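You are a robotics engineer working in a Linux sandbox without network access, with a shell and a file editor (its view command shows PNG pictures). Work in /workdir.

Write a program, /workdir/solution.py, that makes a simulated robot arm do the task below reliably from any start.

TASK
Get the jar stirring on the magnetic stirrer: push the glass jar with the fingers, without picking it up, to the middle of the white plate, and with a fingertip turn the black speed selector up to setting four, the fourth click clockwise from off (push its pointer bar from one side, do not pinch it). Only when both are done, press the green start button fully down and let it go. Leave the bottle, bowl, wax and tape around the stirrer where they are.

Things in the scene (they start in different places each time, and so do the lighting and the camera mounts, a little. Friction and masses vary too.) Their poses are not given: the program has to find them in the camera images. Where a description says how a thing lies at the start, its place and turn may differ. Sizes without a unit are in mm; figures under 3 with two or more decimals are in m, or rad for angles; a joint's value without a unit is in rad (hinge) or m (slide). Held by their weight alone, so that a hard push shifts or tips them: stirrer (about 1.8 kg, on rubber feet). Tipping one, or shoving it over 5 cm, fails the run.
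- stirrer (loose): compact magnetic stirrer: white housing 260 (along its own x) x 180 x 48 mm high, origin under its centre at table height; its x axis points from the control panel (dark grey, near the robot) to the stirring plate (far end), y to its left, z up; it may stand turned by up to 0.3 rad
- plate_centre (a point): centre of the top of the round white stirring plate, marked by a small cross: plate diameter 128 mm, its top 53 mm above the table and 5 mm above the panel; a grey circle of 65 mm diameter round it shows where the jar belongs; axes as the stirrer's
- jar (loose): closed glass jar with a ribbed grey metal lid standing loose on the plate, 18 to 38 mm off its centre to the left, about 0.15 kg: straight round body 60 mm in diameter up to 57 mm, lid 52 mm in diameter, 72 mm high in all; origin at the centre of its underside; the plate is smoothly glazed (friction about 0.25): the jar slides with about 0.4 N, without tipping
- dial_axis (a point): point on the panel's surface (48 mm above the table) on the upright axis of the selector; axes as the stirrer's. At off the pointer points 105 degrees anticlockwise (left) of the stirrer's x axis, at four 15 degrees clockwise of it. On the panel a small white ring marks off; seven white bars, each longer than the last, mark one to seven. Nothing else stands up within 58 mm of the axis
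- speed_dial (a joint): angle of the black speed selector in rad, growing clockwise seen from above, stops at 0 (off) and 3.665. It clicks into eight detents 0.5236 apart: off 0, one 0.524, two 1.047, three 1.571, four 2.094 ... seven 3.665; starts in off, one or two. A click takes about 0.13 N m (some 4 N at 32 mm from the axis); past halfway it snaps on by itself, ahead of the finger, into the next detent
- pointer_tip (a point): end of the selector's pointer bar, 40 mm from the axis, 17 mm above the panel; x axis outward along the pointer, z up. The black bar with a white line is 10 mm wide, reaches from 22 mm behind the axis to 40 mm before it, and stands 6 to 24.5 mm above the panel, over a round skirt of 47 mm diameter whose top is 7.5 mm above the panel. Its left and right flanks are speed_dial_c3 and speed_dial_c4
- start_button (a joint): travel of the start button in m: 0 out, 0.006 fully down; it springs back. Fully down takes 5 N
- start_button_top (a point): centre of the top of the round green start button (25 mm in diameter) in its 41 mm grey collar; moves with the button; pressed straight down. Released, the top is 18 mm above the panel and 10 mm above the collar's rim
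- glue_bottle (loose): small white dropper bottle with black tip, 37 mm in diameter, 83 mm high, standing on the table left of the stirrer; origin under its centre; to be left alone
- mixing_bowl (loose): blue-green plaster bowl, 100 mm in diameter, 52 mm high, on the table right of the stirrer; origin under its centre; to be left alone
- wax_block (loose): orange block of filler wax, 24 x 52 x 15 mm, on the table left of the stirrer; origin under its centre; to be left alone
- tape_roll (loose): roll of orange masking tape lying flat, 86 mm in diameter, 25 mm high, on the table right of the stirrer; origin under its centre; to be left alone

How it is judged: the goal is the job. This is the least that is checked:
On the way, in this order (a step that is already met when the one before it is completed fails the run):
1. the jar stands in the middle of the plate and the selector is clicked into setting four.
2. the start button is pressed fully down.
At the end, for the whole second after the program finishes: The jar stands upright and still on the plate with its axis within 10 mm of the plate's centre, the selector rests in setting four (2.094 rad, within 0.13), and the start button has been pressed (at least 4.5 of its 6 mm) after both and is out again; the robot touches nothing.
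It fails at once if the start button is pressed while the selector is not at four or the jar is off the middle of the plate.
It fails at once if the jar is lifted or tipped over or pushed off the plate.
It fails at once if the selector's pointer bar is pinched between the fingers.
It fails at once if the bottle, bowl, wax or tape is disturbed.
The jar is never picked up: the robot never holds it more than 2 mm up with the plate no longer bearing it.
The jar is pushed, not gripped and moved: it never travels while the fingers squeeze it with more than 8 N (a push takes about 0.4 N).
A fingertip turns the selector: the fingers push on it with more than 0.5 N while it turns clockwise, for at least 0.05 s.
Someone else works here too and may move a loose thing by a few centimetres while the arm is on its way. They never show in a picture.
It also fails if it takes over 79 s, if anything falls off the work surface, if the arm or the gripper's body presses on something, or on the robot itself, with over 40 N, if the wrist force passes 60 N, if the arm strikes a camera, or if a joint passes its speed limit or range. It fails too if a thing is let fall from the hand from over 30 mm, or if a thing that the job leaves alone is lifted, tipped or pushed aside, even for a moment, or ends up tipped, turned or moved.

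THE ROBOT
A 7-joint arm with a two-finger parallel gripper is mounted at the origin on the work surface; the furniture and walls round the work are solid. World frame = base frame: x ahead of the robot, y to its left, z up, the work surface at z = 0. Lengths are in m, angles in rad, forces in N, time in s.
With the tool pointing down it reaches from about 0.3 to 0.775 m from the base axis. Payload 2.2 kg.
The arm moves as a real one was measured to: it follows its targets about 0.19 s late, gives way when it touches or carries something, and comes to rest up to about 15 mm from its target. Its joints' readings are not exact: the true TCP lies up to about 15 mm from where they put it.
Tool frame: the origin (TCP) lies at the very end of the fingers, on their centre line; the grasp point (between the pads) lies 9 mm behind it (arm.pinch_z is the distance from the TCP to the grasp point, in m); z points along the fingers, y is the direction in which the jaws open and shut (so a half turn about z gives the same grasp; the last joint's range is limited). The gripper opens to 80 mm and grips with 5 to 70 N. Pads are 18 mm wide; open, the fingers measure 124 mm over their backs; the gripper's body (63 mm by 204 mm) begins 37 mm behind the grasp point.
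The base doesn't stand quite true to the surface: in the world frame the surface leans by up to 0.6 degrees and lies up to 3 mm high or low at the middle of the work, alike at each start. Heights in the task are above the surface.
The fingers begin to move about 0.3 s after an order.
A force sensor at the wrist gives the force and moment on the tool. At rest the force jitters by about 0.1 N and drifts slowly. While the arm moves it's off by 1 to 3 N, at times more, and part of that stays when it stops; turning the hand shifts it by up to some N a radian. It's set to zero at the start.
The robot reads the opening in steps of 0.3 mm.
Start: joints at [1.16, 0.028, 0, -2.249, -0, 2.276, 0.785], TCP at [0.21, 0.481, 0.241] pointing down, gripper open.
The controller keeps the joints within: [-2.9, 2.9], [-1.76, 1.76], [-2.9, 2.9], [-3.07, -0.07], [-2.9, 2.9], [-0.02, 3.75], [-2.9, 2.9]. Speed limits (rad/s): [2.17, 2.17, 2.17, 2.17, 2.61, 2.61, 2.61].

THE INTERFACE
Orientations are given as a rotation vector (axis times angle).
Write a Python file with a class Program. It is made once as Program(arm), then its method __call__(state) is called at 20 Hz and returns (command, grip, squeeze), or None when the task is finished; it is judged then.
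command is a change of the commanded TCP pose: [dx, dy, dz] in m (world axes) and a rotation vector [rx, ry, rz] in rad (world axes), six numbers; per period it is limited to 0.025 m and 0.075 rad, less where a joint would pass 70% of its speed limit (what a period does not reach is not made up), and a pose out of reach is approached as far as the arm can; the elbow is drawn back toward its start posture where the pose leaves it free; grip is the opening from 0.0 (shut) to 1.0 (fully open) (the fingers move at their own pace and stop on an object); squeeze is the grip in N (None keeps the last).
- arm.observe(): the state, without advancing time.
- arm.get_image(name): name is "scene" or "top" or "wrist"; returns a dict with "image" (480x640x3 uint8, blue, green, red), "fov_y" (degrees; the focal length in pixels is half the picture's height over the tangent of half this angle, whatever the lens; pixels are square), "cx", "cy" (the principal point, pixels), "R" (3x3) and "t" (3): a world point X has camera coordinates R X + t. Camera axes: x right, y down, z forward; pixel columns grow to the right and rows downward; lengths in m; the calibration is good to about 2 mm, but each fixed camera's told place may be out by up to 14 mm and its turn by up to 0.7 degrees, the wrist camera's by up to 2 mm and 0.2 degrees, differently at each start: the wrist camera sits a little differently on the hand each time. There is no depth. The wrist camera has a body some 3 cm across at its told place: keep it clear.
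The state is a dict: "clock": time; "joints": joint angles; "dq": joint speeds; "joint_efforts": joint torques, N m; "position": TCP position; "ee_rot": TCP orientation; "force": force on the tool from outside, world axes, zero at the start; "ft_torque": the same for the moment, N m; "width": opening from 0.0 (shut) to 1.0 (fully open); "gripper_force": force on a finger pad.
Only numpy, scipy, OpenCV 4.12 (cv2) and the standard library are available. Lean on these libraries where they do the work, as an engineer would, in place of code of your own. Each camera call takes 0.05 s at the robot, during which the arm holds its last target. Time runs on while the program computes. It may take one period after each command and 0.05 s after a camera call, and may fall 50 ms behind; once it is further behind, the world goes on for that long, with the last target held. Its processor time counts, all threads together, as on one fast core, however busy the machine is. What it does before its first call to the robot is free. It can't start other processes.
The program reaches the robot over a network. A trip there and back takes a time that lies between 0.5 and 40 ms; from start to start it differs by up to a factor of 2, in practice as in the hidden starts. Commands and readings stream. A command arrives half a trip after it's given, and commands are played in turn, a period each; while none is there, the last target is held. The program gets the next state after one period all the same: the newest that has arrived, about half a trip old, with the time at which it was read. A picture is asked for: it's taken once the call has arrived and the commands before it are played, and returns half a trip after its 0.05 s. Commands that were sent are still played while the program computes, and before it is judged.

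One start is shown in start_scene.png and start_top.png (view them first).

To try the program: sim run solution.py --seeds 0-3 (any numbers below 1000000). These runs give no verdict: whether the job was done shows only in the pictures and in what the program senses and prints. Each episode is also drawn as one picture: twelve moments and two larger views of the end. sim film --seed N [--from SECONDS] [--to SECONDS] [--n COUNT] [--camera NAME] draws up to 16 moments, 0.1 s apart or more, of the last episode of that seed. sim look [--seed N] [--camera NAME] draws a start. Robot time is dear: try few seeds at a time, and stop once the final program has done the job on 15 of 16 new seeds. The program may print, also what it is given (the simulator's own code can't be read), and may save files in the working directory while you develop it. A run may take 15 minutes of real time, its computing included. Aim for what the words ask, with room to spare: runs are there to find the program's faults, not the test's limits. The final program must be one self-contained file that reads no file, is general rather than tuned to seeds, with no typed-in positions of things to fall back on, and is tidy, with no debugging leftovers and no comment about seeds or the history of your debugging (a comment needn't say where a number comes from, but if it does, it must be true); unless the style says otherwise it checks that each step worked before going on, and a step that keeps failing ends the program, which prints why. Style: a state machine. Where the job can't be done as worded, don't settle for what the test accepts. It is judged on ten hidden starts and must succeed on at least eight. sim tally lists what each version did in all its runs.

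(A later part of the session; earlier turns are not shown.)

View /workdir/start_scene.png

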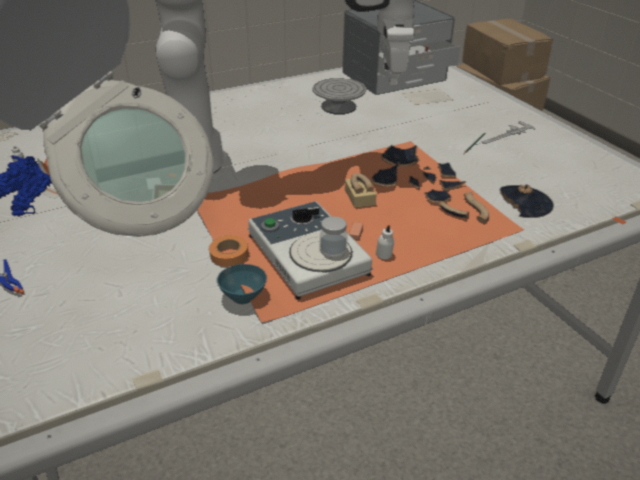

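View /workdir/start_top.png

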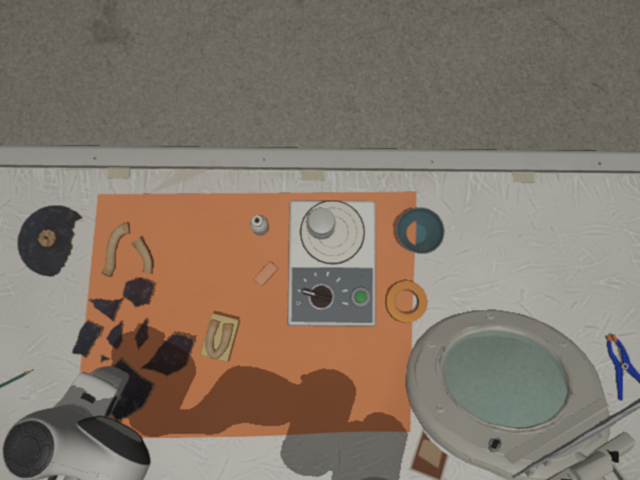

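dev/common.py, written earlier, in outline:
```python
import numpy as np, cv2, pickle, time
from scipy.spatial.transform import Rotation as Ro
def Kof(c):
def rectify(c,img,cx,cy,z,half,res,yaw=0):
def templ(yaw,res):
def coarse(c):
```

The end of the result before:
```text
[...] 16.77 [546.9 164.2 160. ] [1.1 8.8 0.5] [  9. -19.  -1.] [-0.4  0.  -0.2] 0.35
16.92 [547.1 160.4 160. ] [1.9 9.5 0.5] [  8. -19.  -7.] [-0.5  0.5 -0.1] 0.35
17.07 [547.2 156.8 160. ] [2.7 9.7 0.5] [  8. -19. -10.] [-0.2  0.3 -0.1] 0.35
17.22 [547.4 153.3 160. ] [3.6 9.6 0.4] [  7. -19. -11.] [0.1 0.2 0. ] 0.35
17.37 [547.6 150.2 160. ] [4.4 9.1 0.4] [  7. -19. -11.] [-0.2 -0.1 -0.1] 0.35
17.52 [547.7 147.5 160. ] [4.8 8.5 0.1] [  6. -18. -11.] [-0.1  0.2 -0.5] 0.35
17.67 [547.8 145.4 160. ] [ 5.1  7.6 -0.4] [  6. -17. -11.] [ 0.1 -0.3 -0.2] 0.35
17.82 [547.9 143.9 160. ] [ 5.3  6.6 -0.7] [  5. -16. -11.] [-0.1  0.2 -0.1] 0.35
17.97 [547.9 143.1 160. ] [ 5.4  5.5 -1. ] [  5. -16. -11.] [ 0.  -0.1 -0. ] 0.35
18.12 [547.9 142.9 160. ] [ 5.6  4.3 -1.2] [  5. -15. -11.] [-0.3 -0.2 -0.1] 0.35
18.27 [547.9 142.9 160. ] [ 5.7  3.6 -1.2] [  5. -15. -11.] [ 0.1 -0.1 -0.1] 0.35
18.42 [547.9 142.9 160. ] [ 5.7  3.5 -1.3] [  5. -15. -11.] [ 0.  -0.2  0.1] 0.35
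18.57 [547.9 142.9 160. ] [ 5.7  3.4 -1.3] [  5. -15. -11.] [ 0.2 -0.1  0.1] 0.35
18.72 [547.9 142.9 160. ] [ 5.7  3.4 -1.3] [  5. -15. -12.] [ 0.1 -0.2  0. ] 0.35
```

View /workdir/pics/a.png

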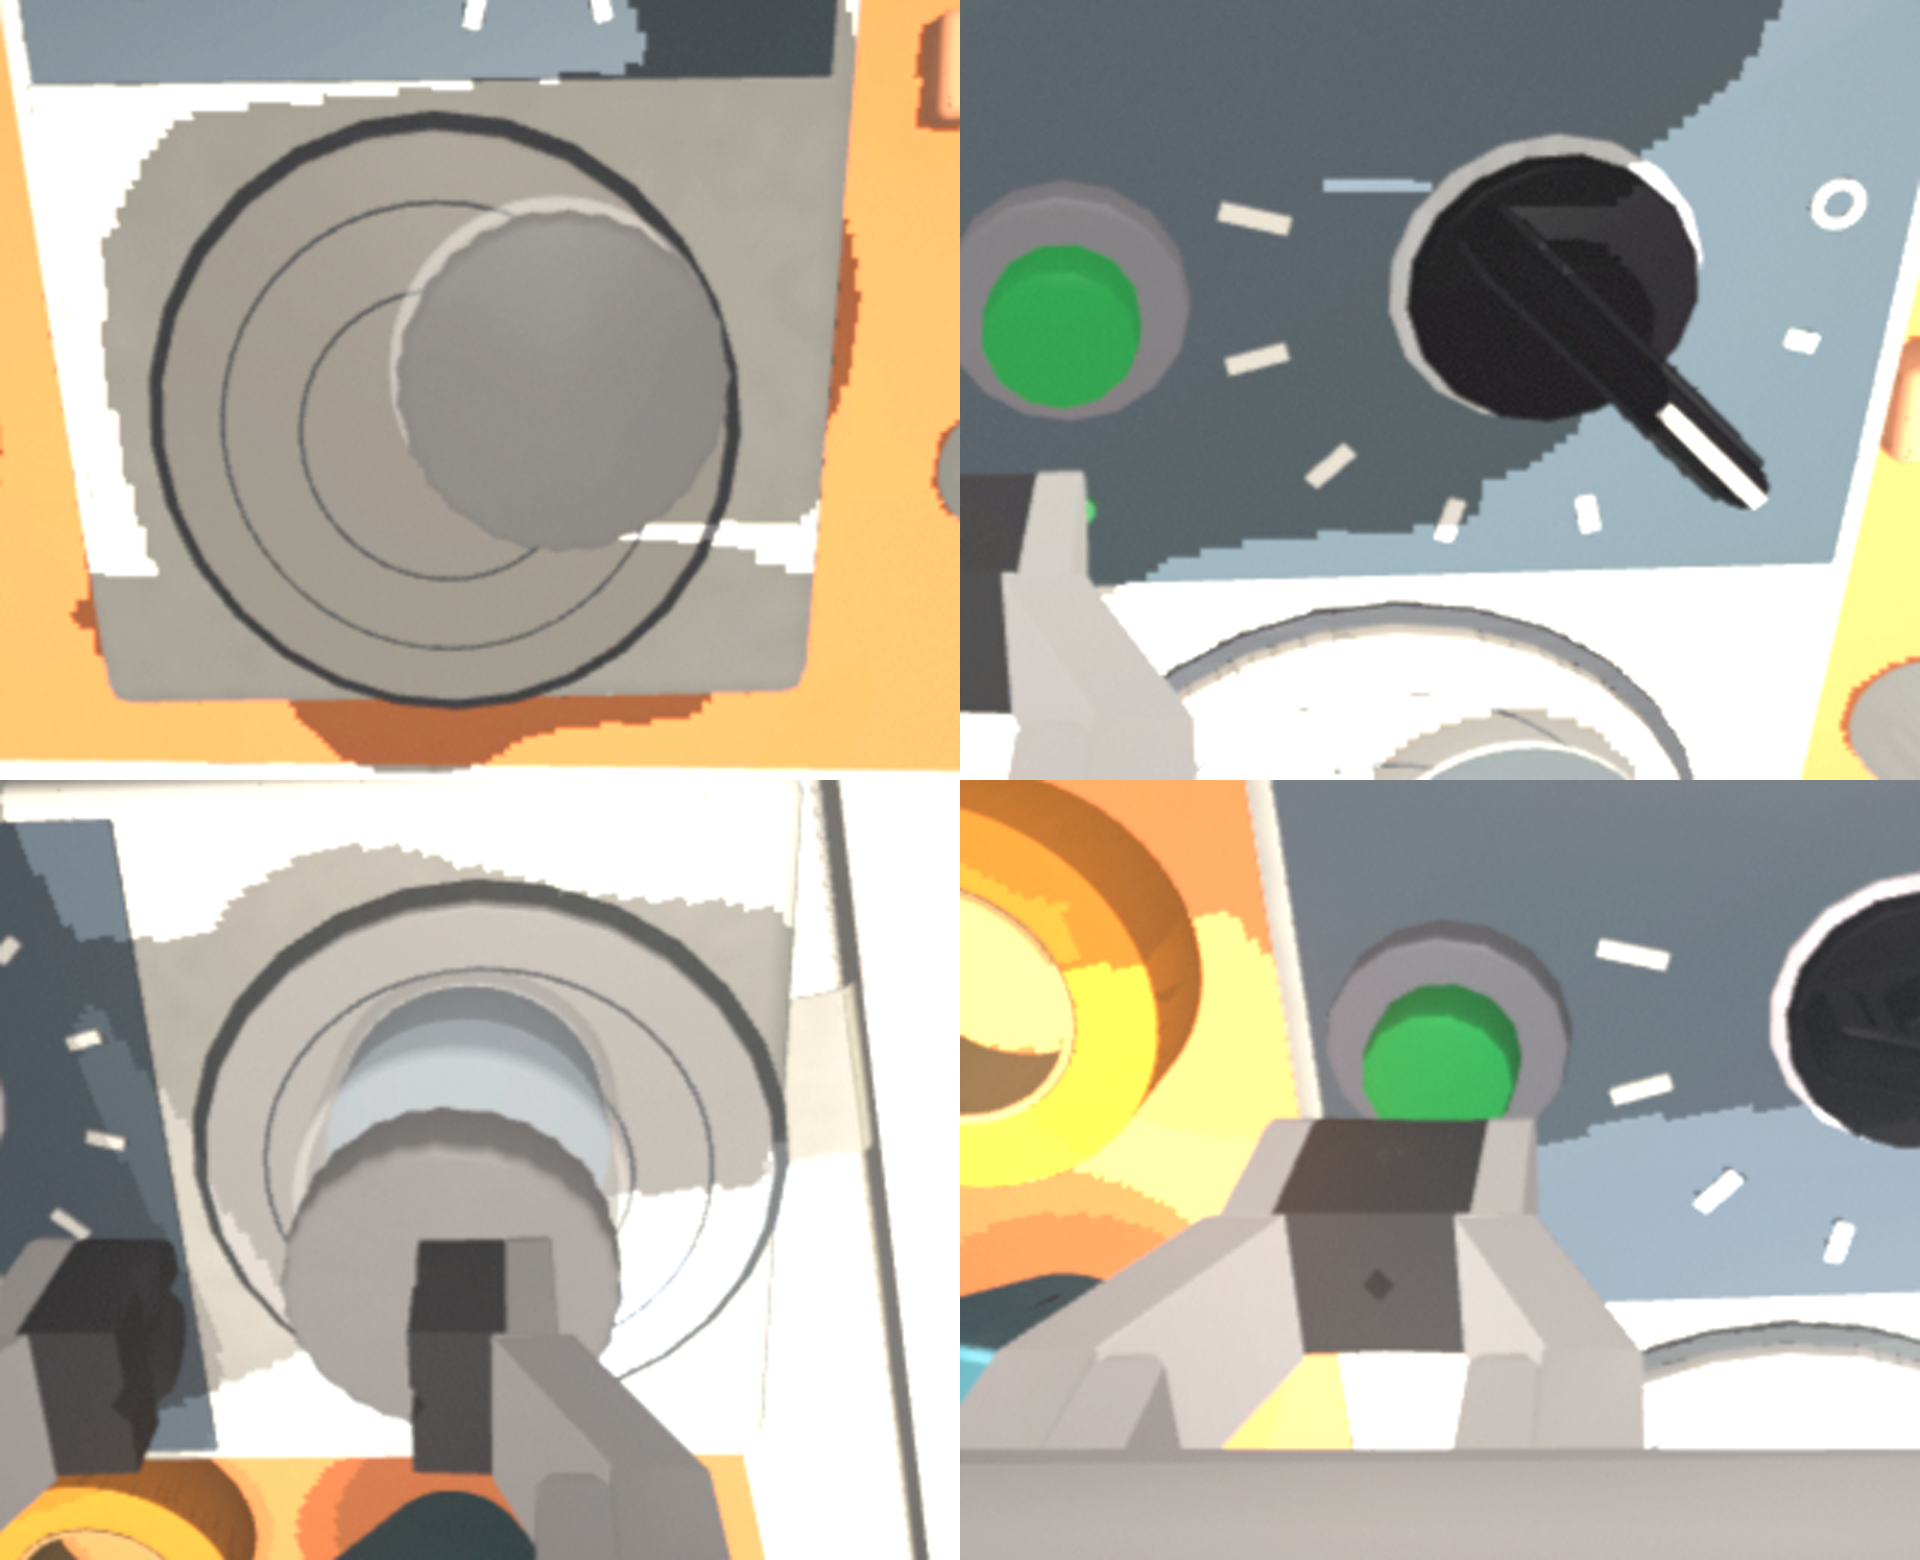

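```bash
cd /workdir; cat > dev/calib.py <<'E'
import sys;sys.path.insert(0,'dev')
from common import *; import glob
from scipy.optimize import least_squares
np.set_printoptions(suppress=True,linewidth=200,precision=4)
names='x0 x1 yl yr ro zo ri zi dx dy rw r2 tw tr zp'.split()
L0=np.array([-.185,-.072,.083,-.083,.0675,.050,.064,.052,-.132,.022,.026,.051,.0015,.05,.048])
def model(L):
    x0,x1,yl,yr,ro,zo,ri,zi,dx,dy,rw,r2,tw,tr,zp=L; P=[];N=[];T=[]
    def line(a,b,n,k,ty=0):
        for u in (np.arange(k)+.5)/k: P.append([*(np.array(a)*(1-u)+np.array(b)*u),zp]);N.append([*n,0]);T.append(ty)
    def circ(c,r,z,s,k,ty=0):
        for a in np.arange(k)*2*np.pi/k: P.append([c[0]+r*np.cos(a),c[1]+r*np.sin(a),z]);N.append([s*np.cos(a),s*np.sin(a),0]);T.append(ty)
    line((x0,yr),(x0,yl),(-1,0),40);line((x1,yr),(x1,yl),(1,0),40);line((x0,yl),(x1,yl),(0,1),30);line((x0,yr),(x1,yr),(0,-1),30)
    circ((0,0),ro,zo,1,61);circ((0,0),ri,zi,-1,61);circ((dx,dy),rw,.049,-1,31)
    circ((0,0),.0325,.053,1,50,1);circ((0,0),r2,.053,1,50,1)
    for k in range(1,8):
        a=np.radians(105-30*k);u=np.array([np.cos(a),np.sin(a)]);n=np.array([-u[1],u[0]])
        for s in (1,-1): line((dx,dy)+u*(tr-.001)+s*n*tw,(dx,dy)+u*(tr+.001)+s*n*tw,-s*n,2)
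    return np.array(P),np.array(N),np.array(T)
def proj(c,pose,P,k1=0,fs=1):
    X=(Ro.from_rotvec(pose[3:]).apply(P)+pose[:3])@c['R'].T+c['t']; K=Kof(c); u=X[:,:2]/X[:,2:]
    u=u*(1+k1*(u**2).sum(1,keepdims=True))
    return u*K[0,0]*fs+K[:2,2]
def meas(c,pose,L,R,k1=0):
    P,N,T=model(L);u=proj(c,pose,P,k1);t=proj(c,pose,P+1e-4*np.cross([0,0,1],N),k1)-u;n=np.c_[t[:,1],-t[:,0]];n/=np.linalg.norm(n,axis=1)[:,None]
    n*=np.sign(((proj(c,pose,P+1e-4*N,k1)-u)*n).sum(1))[:,None]
    s=np.arange(-R-2,R+2.1,.5);q=(u[:,None]+s[None,:,None]*n[:,None]).astype('f4')
    g=cv2.GaussianBlur(c['image'].astype('f4').mean(2),(0,0),.7);pr=cv2.remap(g,q[...,0],q[...,1],cv2.INTER_LINEAR)
    d=np.where(T[:,None]==0,pr[:,6:-2]-pr[:,2:-6],2*(np.minimum(pr[:,8:],pr[:,:-8])-pr[:,4:-4]))/(pr.mean(1)[:,None]+10);s=s[4:-4]
    i=np.clip((d*np.exp(-.5*(s/R)**2)).argmax(1),1,len(s)-2);r=np.arange(len(i));a,b,e=d[r,i-1],d[r,i],d[r,i+1]
    o=s[i]+.5*np.clip(.5*(a-e)/np.minimum(a-2*b+e,-1e-6),-1,1)
    ok=(b>.1)&(u[:,0]>8)&(u[:,0]<632)&(u[:,1]>8)&(u[:,1]<325)
    return u+o[:,None]*n,n,ok
def wcoarse(c,x,y):
    res=.003;half=.24
    g=np.log(rectify(c,cv2.GaussianBlur(c['image'][:,:,0],(0,0),1.2),x,y,.05,half,res).astype('f4')+10)
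    def gr(g):
        g=cv2.GaussianBlur(g,(0,0),.8);G=np.dstack([cv2.Sobel(g,-1,1,0),cv2.Sobel(g,-1,0,1)]);return G/(np.linalg.norm(G,axis=2,keepdims=True)+.5)
    G=gr(g);best=(-1,)
    for yaw in np.arange(-.4,.41,.05):
        t,m=templ(yaw,res);t=gr(t*60)*cv2.erode(m,np.ones((3,3)))[...,None]
        _,v,_,l=cv2.minMaxLoc(cv2.matchTemplate(G,t,cv2.TM_CCORR))
        if v>best[0]: best=(v,x-half+(l[0]+t.shape[0]//2)*res,y-half+(l[1]+t.shape[0]//2)*res,yaw)
    return best
if __name__=='__main__':
    V=[]
    for f in sorted(glob.glob('data/p1_*')):
        log,pics=pickle.load(open(f,'rb'));_,x,y,yaw=coarse(pics[0][2]);pose=None
        for n,cam,c,st in pics:
            if cam!='wrist' or n=='start':continue
            if pose is None:
                v,x,y,yaw=wcoarse(c,x,y);pose=np.array([x+.062*np.cos(yaw),y+.062*np.sin(yaw),0,0,0,yaw])
            for R in (10,8,5,4):
                m,nn,ok=meas(c,pose,L0,R);P=model(L0)[0]
                pose=least_squares(lambda p:np.r_[((proj(c,p,P)-m)*nn).sum(1)[ok],p[3:5]*100],pose,loss='cauchy',f_scale=R/4).x
            print(n,pose);V.append([c,pose,n])
    L=L0.copy();k1=0
    for R in (6,4,3,3):
        M=[meas(c,p,L,R,k1) for c,p,_ in V]
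        def res(z):
            P=model(z[:len(L)])[0];ps=z[len(L)+1:].reshape(-1,6)
            return np.concatenate([((proj(v[0],p,P,z[len(L)])-m)*nn).sum(1)[ok] for v,p,(m,nn,ok) in zip(V,ps,M)]+[(z[:len(L)]-L0)*100,[(z[14]-.048)*3e3,(z[6]-.064)*3e3]])
        o=least_squares(res,np.r_[L,k1,np.concatenate([v[1] for v in V])],loss='cauchy',f_scale=.5,x_scale='jac',max_nfev=25)
        L=o.x[:len(L)];k1=o.x[len(L)]
        for v,p in zip(V,o.x[len(L)+1:].reshape(-1,6)):v[1]=p
        print(dict(zip(names,(L*1e3).round(2).tolist())),k1,np.median(abs(o.fun)))
    for v in V:print(v[2],v[1])
    pickle.dump((V,L,k1),open('data/calib.pkl','wb'))
E
time python3 dev/calib.py
```

```text
over [ 0.5601  0.1045  0.0058 -0.0091 -0.0247  0.0592]
jar [ 0.5597  0.1047  0.0039 -0.0028 -0.0034  0.0631]
panel [ 0.5602  0.109   0.0045 -0.0197 -0.0184  0.0597]
dial [ 0.559   0.1141  0.0036 -0.0135 -0.0091  0.0628]
button [ 0.5567  0.1136  0.0023 -0.0062 -0.0093  0.0672]
push [ 0.5622  0.1072  0.0093 -0.0221 -0.0357  0.0705]
push2 [ 0.5604  0.1072  0.0062  0.0074 -0.0189  0.0634]
over [ 0.6259  0.1381  0.0042 -0.0159 -0.0296 -0.1763]
jar [ 0.6245  0.1388  0.0025  0.0065 -0.0125 -0.1718]
panel [ 0.6255  0.1433  0.0035 -0.0155 -0.0154 -0.1749]
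dial [ 0.6244  0.1483  0.0028 -0.0063 -0.0075 -0.1703]
button [ 0.6219  0.1486  0.0014 -0.01   -0.0069 -0.1682]
push [ 0.6272  0.14    0.0105 -0.0321 -0.0455 -0.1658]
push2 [ 0.6252  0.1394  0.0062 -0.0136 -0.0344 -0.1725]
{'x0': -186.9, 'x1': -73.77, 'yl': 83.4, 'yr': -83.61, 'ro': 68.0, 'zo': 48.32, 'ri': 63.96, 'zi': 51.25, 'dx': -134.82, 'dy': 21.94, 'rw': 26.1, 'r2': 50.06, 'tw': 1.63, 'tr': 48.39, 'zp': 47.83} -0.005903083808730938 0.1410102862483381
{'x0': -186.9, 'x1': -73.77, 'yl': 83.39, 'yr': -83.6, 'ro': 68.0, 'zo': 48.31, 'ri': 63.96, 'zi': 51.2, 'dx': -134.82, 'dy': 21.94, 'rw': 26.11, 'r2': 50.05, 'tw': 1.63, 'tr': 50.52, 'zp': 47.92} -0.00614552151615249 0.13368506555206192
{'x0': -186.85, 'x1': -73.78, 'yl': 83.38, 'yr': -83.56, 'ro': 68.0, 'zo': 48.3, 'ri': 63.96, 'zi': 51.22, 'dx': -134.78, 'dy': 21.94, 'rw': 26.1, 'r2': 50.06, 'tw': 1.64, 'tr': 49.94, 'zp': 47.88} -0.0056401779577827105 0.13094882941390779
{'x0': -186.87, 'x1': -73.77, 'yl': 83.38, 'yr': -83.58, 'ro': 68.0, 'zo': 48.3, 'ri': 63.96, 'zi': 51.2, 'dx': -134.79, 'dy': 21.94, 'rw': 26.1, 'r2': 50.06, 'tw': 1.63, 'tr': 50.04, 'zp': 47.9} -0.005691194678364439 0.12678312629569996
over [ 0.5619  0.1037  0.004  -0.0225 -0.0258  0.0554]
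jar [ 0.5608  0.1039  0.0038 -0.0209 -0.0229  0.0578]
panel [ 0.562   0.109   0.0032 -0.0183 -0.0132  0.0588]
dial [ 0.5622  0.114   0.007  -0.0154 -0.0327  0.0626]
button [ 0.5591  0.1138  0.0036 -0.0098 -0.0184  0.0651]
push [ 0.5617  0.1053  0.0056 -0.0203 -0.0192  0.0618]
push2 [ 0.5607  0.1049  0.0049 -0.0196 -0.0181  0.061 ]
over [ 0.6271  0.1375  0.003  -0.0183 -0.0289 -0.1784]
jar [ 0.6252  0.1376  0.0022 -0.0184 -0.0243 -0.1775]
panel [ 0.6276  0.1428  0.0029 -0.0131 -0.015  -0.1749]
dial [ 0.6275  0.1476  0.0064 -0.0085 -0.0298 -0.17  ]
button [ 0.6249  0.1481  0.004  -0.0128 -0.0256 -0.1697]
push [ 0.6257  0.1384  0.0044 -0.0174 -0.0221 -0.1749]
push2 [ 0.625   0.1384  0.0037 -0.0154 -0.0224 -0.1749]

real	0m11.868s
user	0m23.760s
sys	0m0.127s
```

```bash
cd /workdir; cat > dev/v5.py <<'E'
import sys;sys.path.insert(0,'dev')
from calib import *
V,L,k1=pickle.load(open('data/calib.pkl','rb'))
def rect(v,cx,cy,z,half,res):
    c,p,_=v; R=Ro.from_rotvec(p[3:]).as_matrix()
    c2=dict(c,R=c['R']@R,t=c['R']@p[:3]+c['t'])
    o=cv2.convertScaleAbs(rectify(c2,c['image'],cx,cy,z,half,res),alpha=1.5)
    for k in np.arange(0,2*half+1e-6,.01):
        for j in np.arange(0,2*half+1e-6,.01): cv2.circle(o,(int(round(k/res)),int(round(j/res))),1,(0,0,255),-1)
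    return cv2.resize(o,(480,480))
rows=[[rect(V[i],-.135,.022,.0725,.06,.00025) for i in (0,4,6,13)],
[rect(V[i],-.135,-.058,.066,.03,.000125) for i in (0,3,4,10)],
[rect(V[i],0,.02,.125,.06,.00025) for i in (0,1,7,8)],
[rect(V[i],0,.02,.056,.06,.00025) for i in (0,6,7,13)]]
cv2.imwrite('pics/a.png',np.vstack([np.hstack(r) for r in rows]))
E
python3 dev/v5.py
```

View /workdir/pics/a.png

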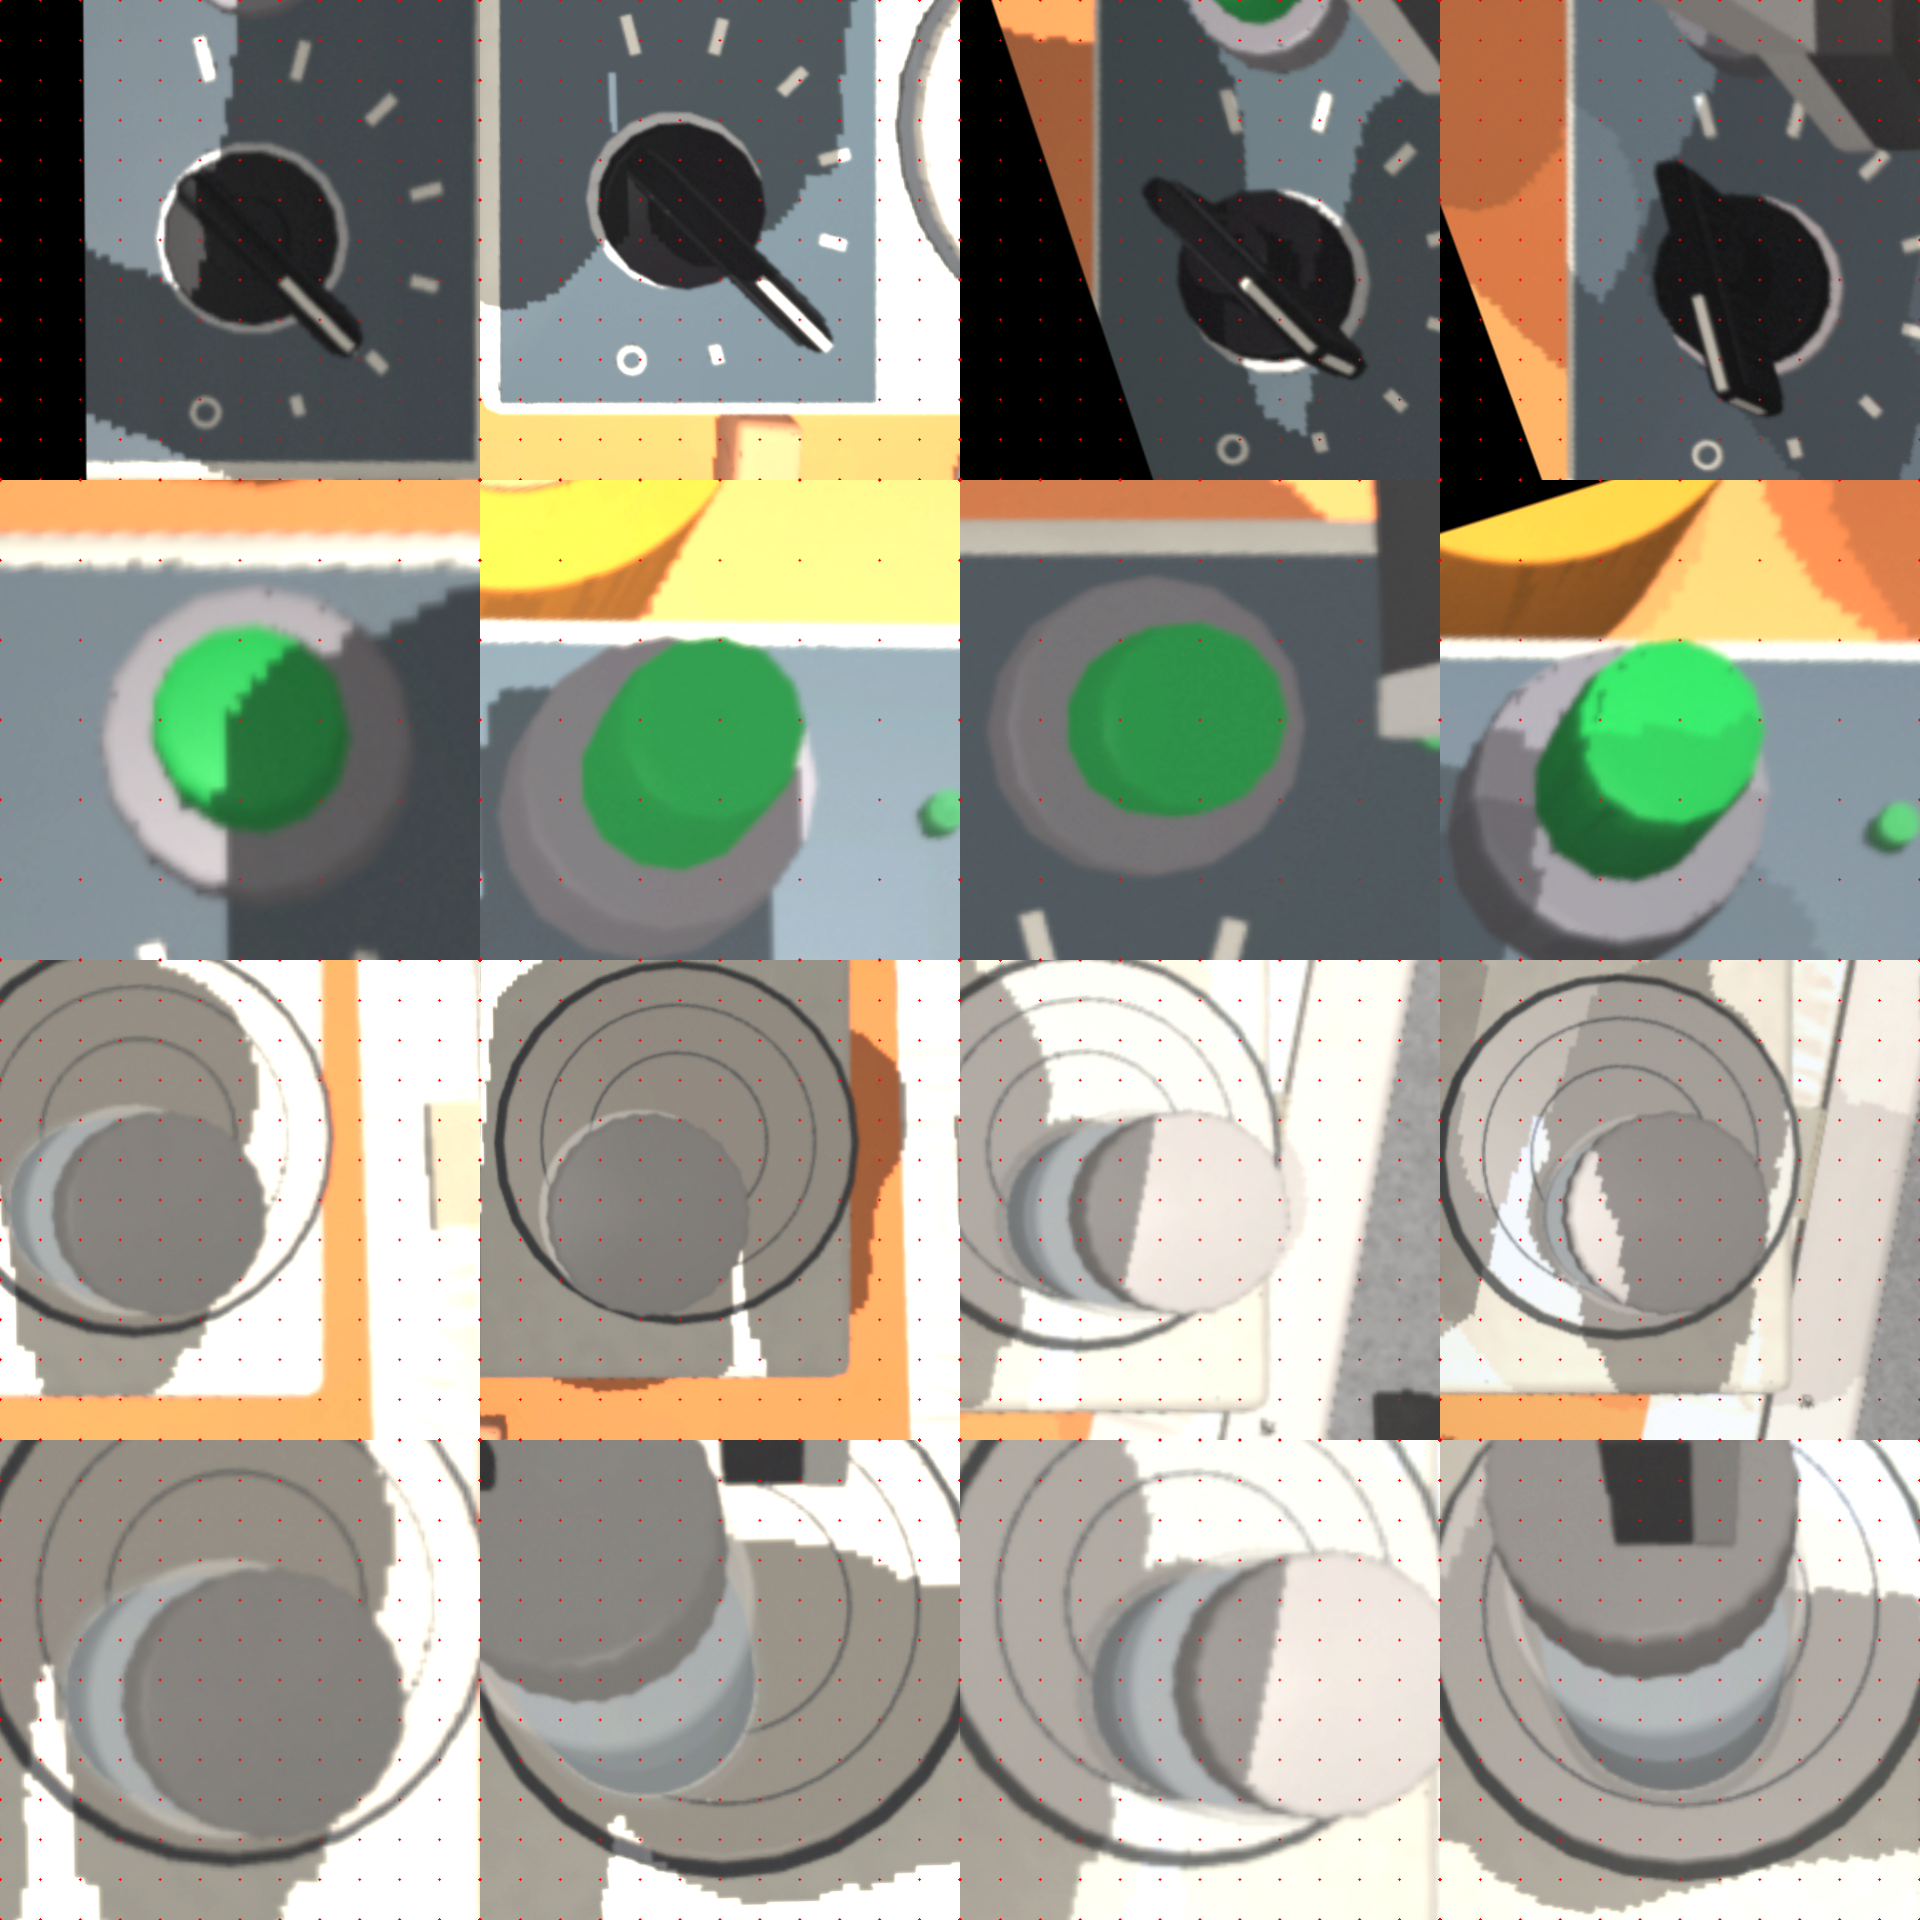

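```bash
cd /workdir; cat > dev/v6.py <<'E'
import sys;sys.path.insert(0,'dev')
from common import *; import glob
from scipy.optimize import least_squares
np.set_printoptions(suppress=True,precision=3)
d=pickle.load(open(sorted(glob.glob('data/p0_*'))[3],'rb'))
pts={'top':[(409,378),(420,342),(450,318),(490,310),(540,320),(585,350),(608,390),(420,418),(455,455)],'scene':[(42,150),(55,195),(90,228),(135,237),(180,222),(205,185),(205,145),(185,108),(150,86)]}
def circ(z):
    a=np.linspace(0,2*np.pi,720);return Ro.from_rotvec([z[3],z[4],0]).apply(np.c_[np.cos(a),np.sin(a),0*a]*z[5])+z[:3]
def res(z):
    r=[]
    for k,p in pts.items():
        c=d[k];u=(circ(z)@c['R'].T+c['t'])@Kof(c).T;u=u[:,:2]/u[:,2:]
        r+=[np.linalg.norm(u-q,axis=1).min() for q in p]
    return r
o=least_squares(res,[.267,-.21,.22,0,.5,.14],diff_step=1e-2);print(o.x,o.fun);print(circ(o.x)[:360:30])
E
python3 dev/v6.py
```

```text
[ 0.251 -0.213  0.208  0.098  0.657  0.176] [3.228 2.245 0.834 0.675 1.23  0.881 3.579 2.357 1.855 3.217 1.367 0.326
 0.429 0.222 4.004 5.593 1.236 3.384]
[[ 0.391 -0.207  0.101]
 [ 0.387 -0.162  0.109]
 [ 0.375 -0.12   0.123]
 [ 0.354 -0.085  0.144]
 [ 0.326 -0.058  0.169]
 [ 0.292 -0.042  0.196]
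 [ 0.256 -0.038  0.225]
 [ 0.22  -0.045  0.252]
 [ 0.186 -0.064  0.276]
 [ 0.156 -0.093  0.296]
 [ 0.133 -0.13   0.309]
 [ 0.118 -0.173  0.316]]
```

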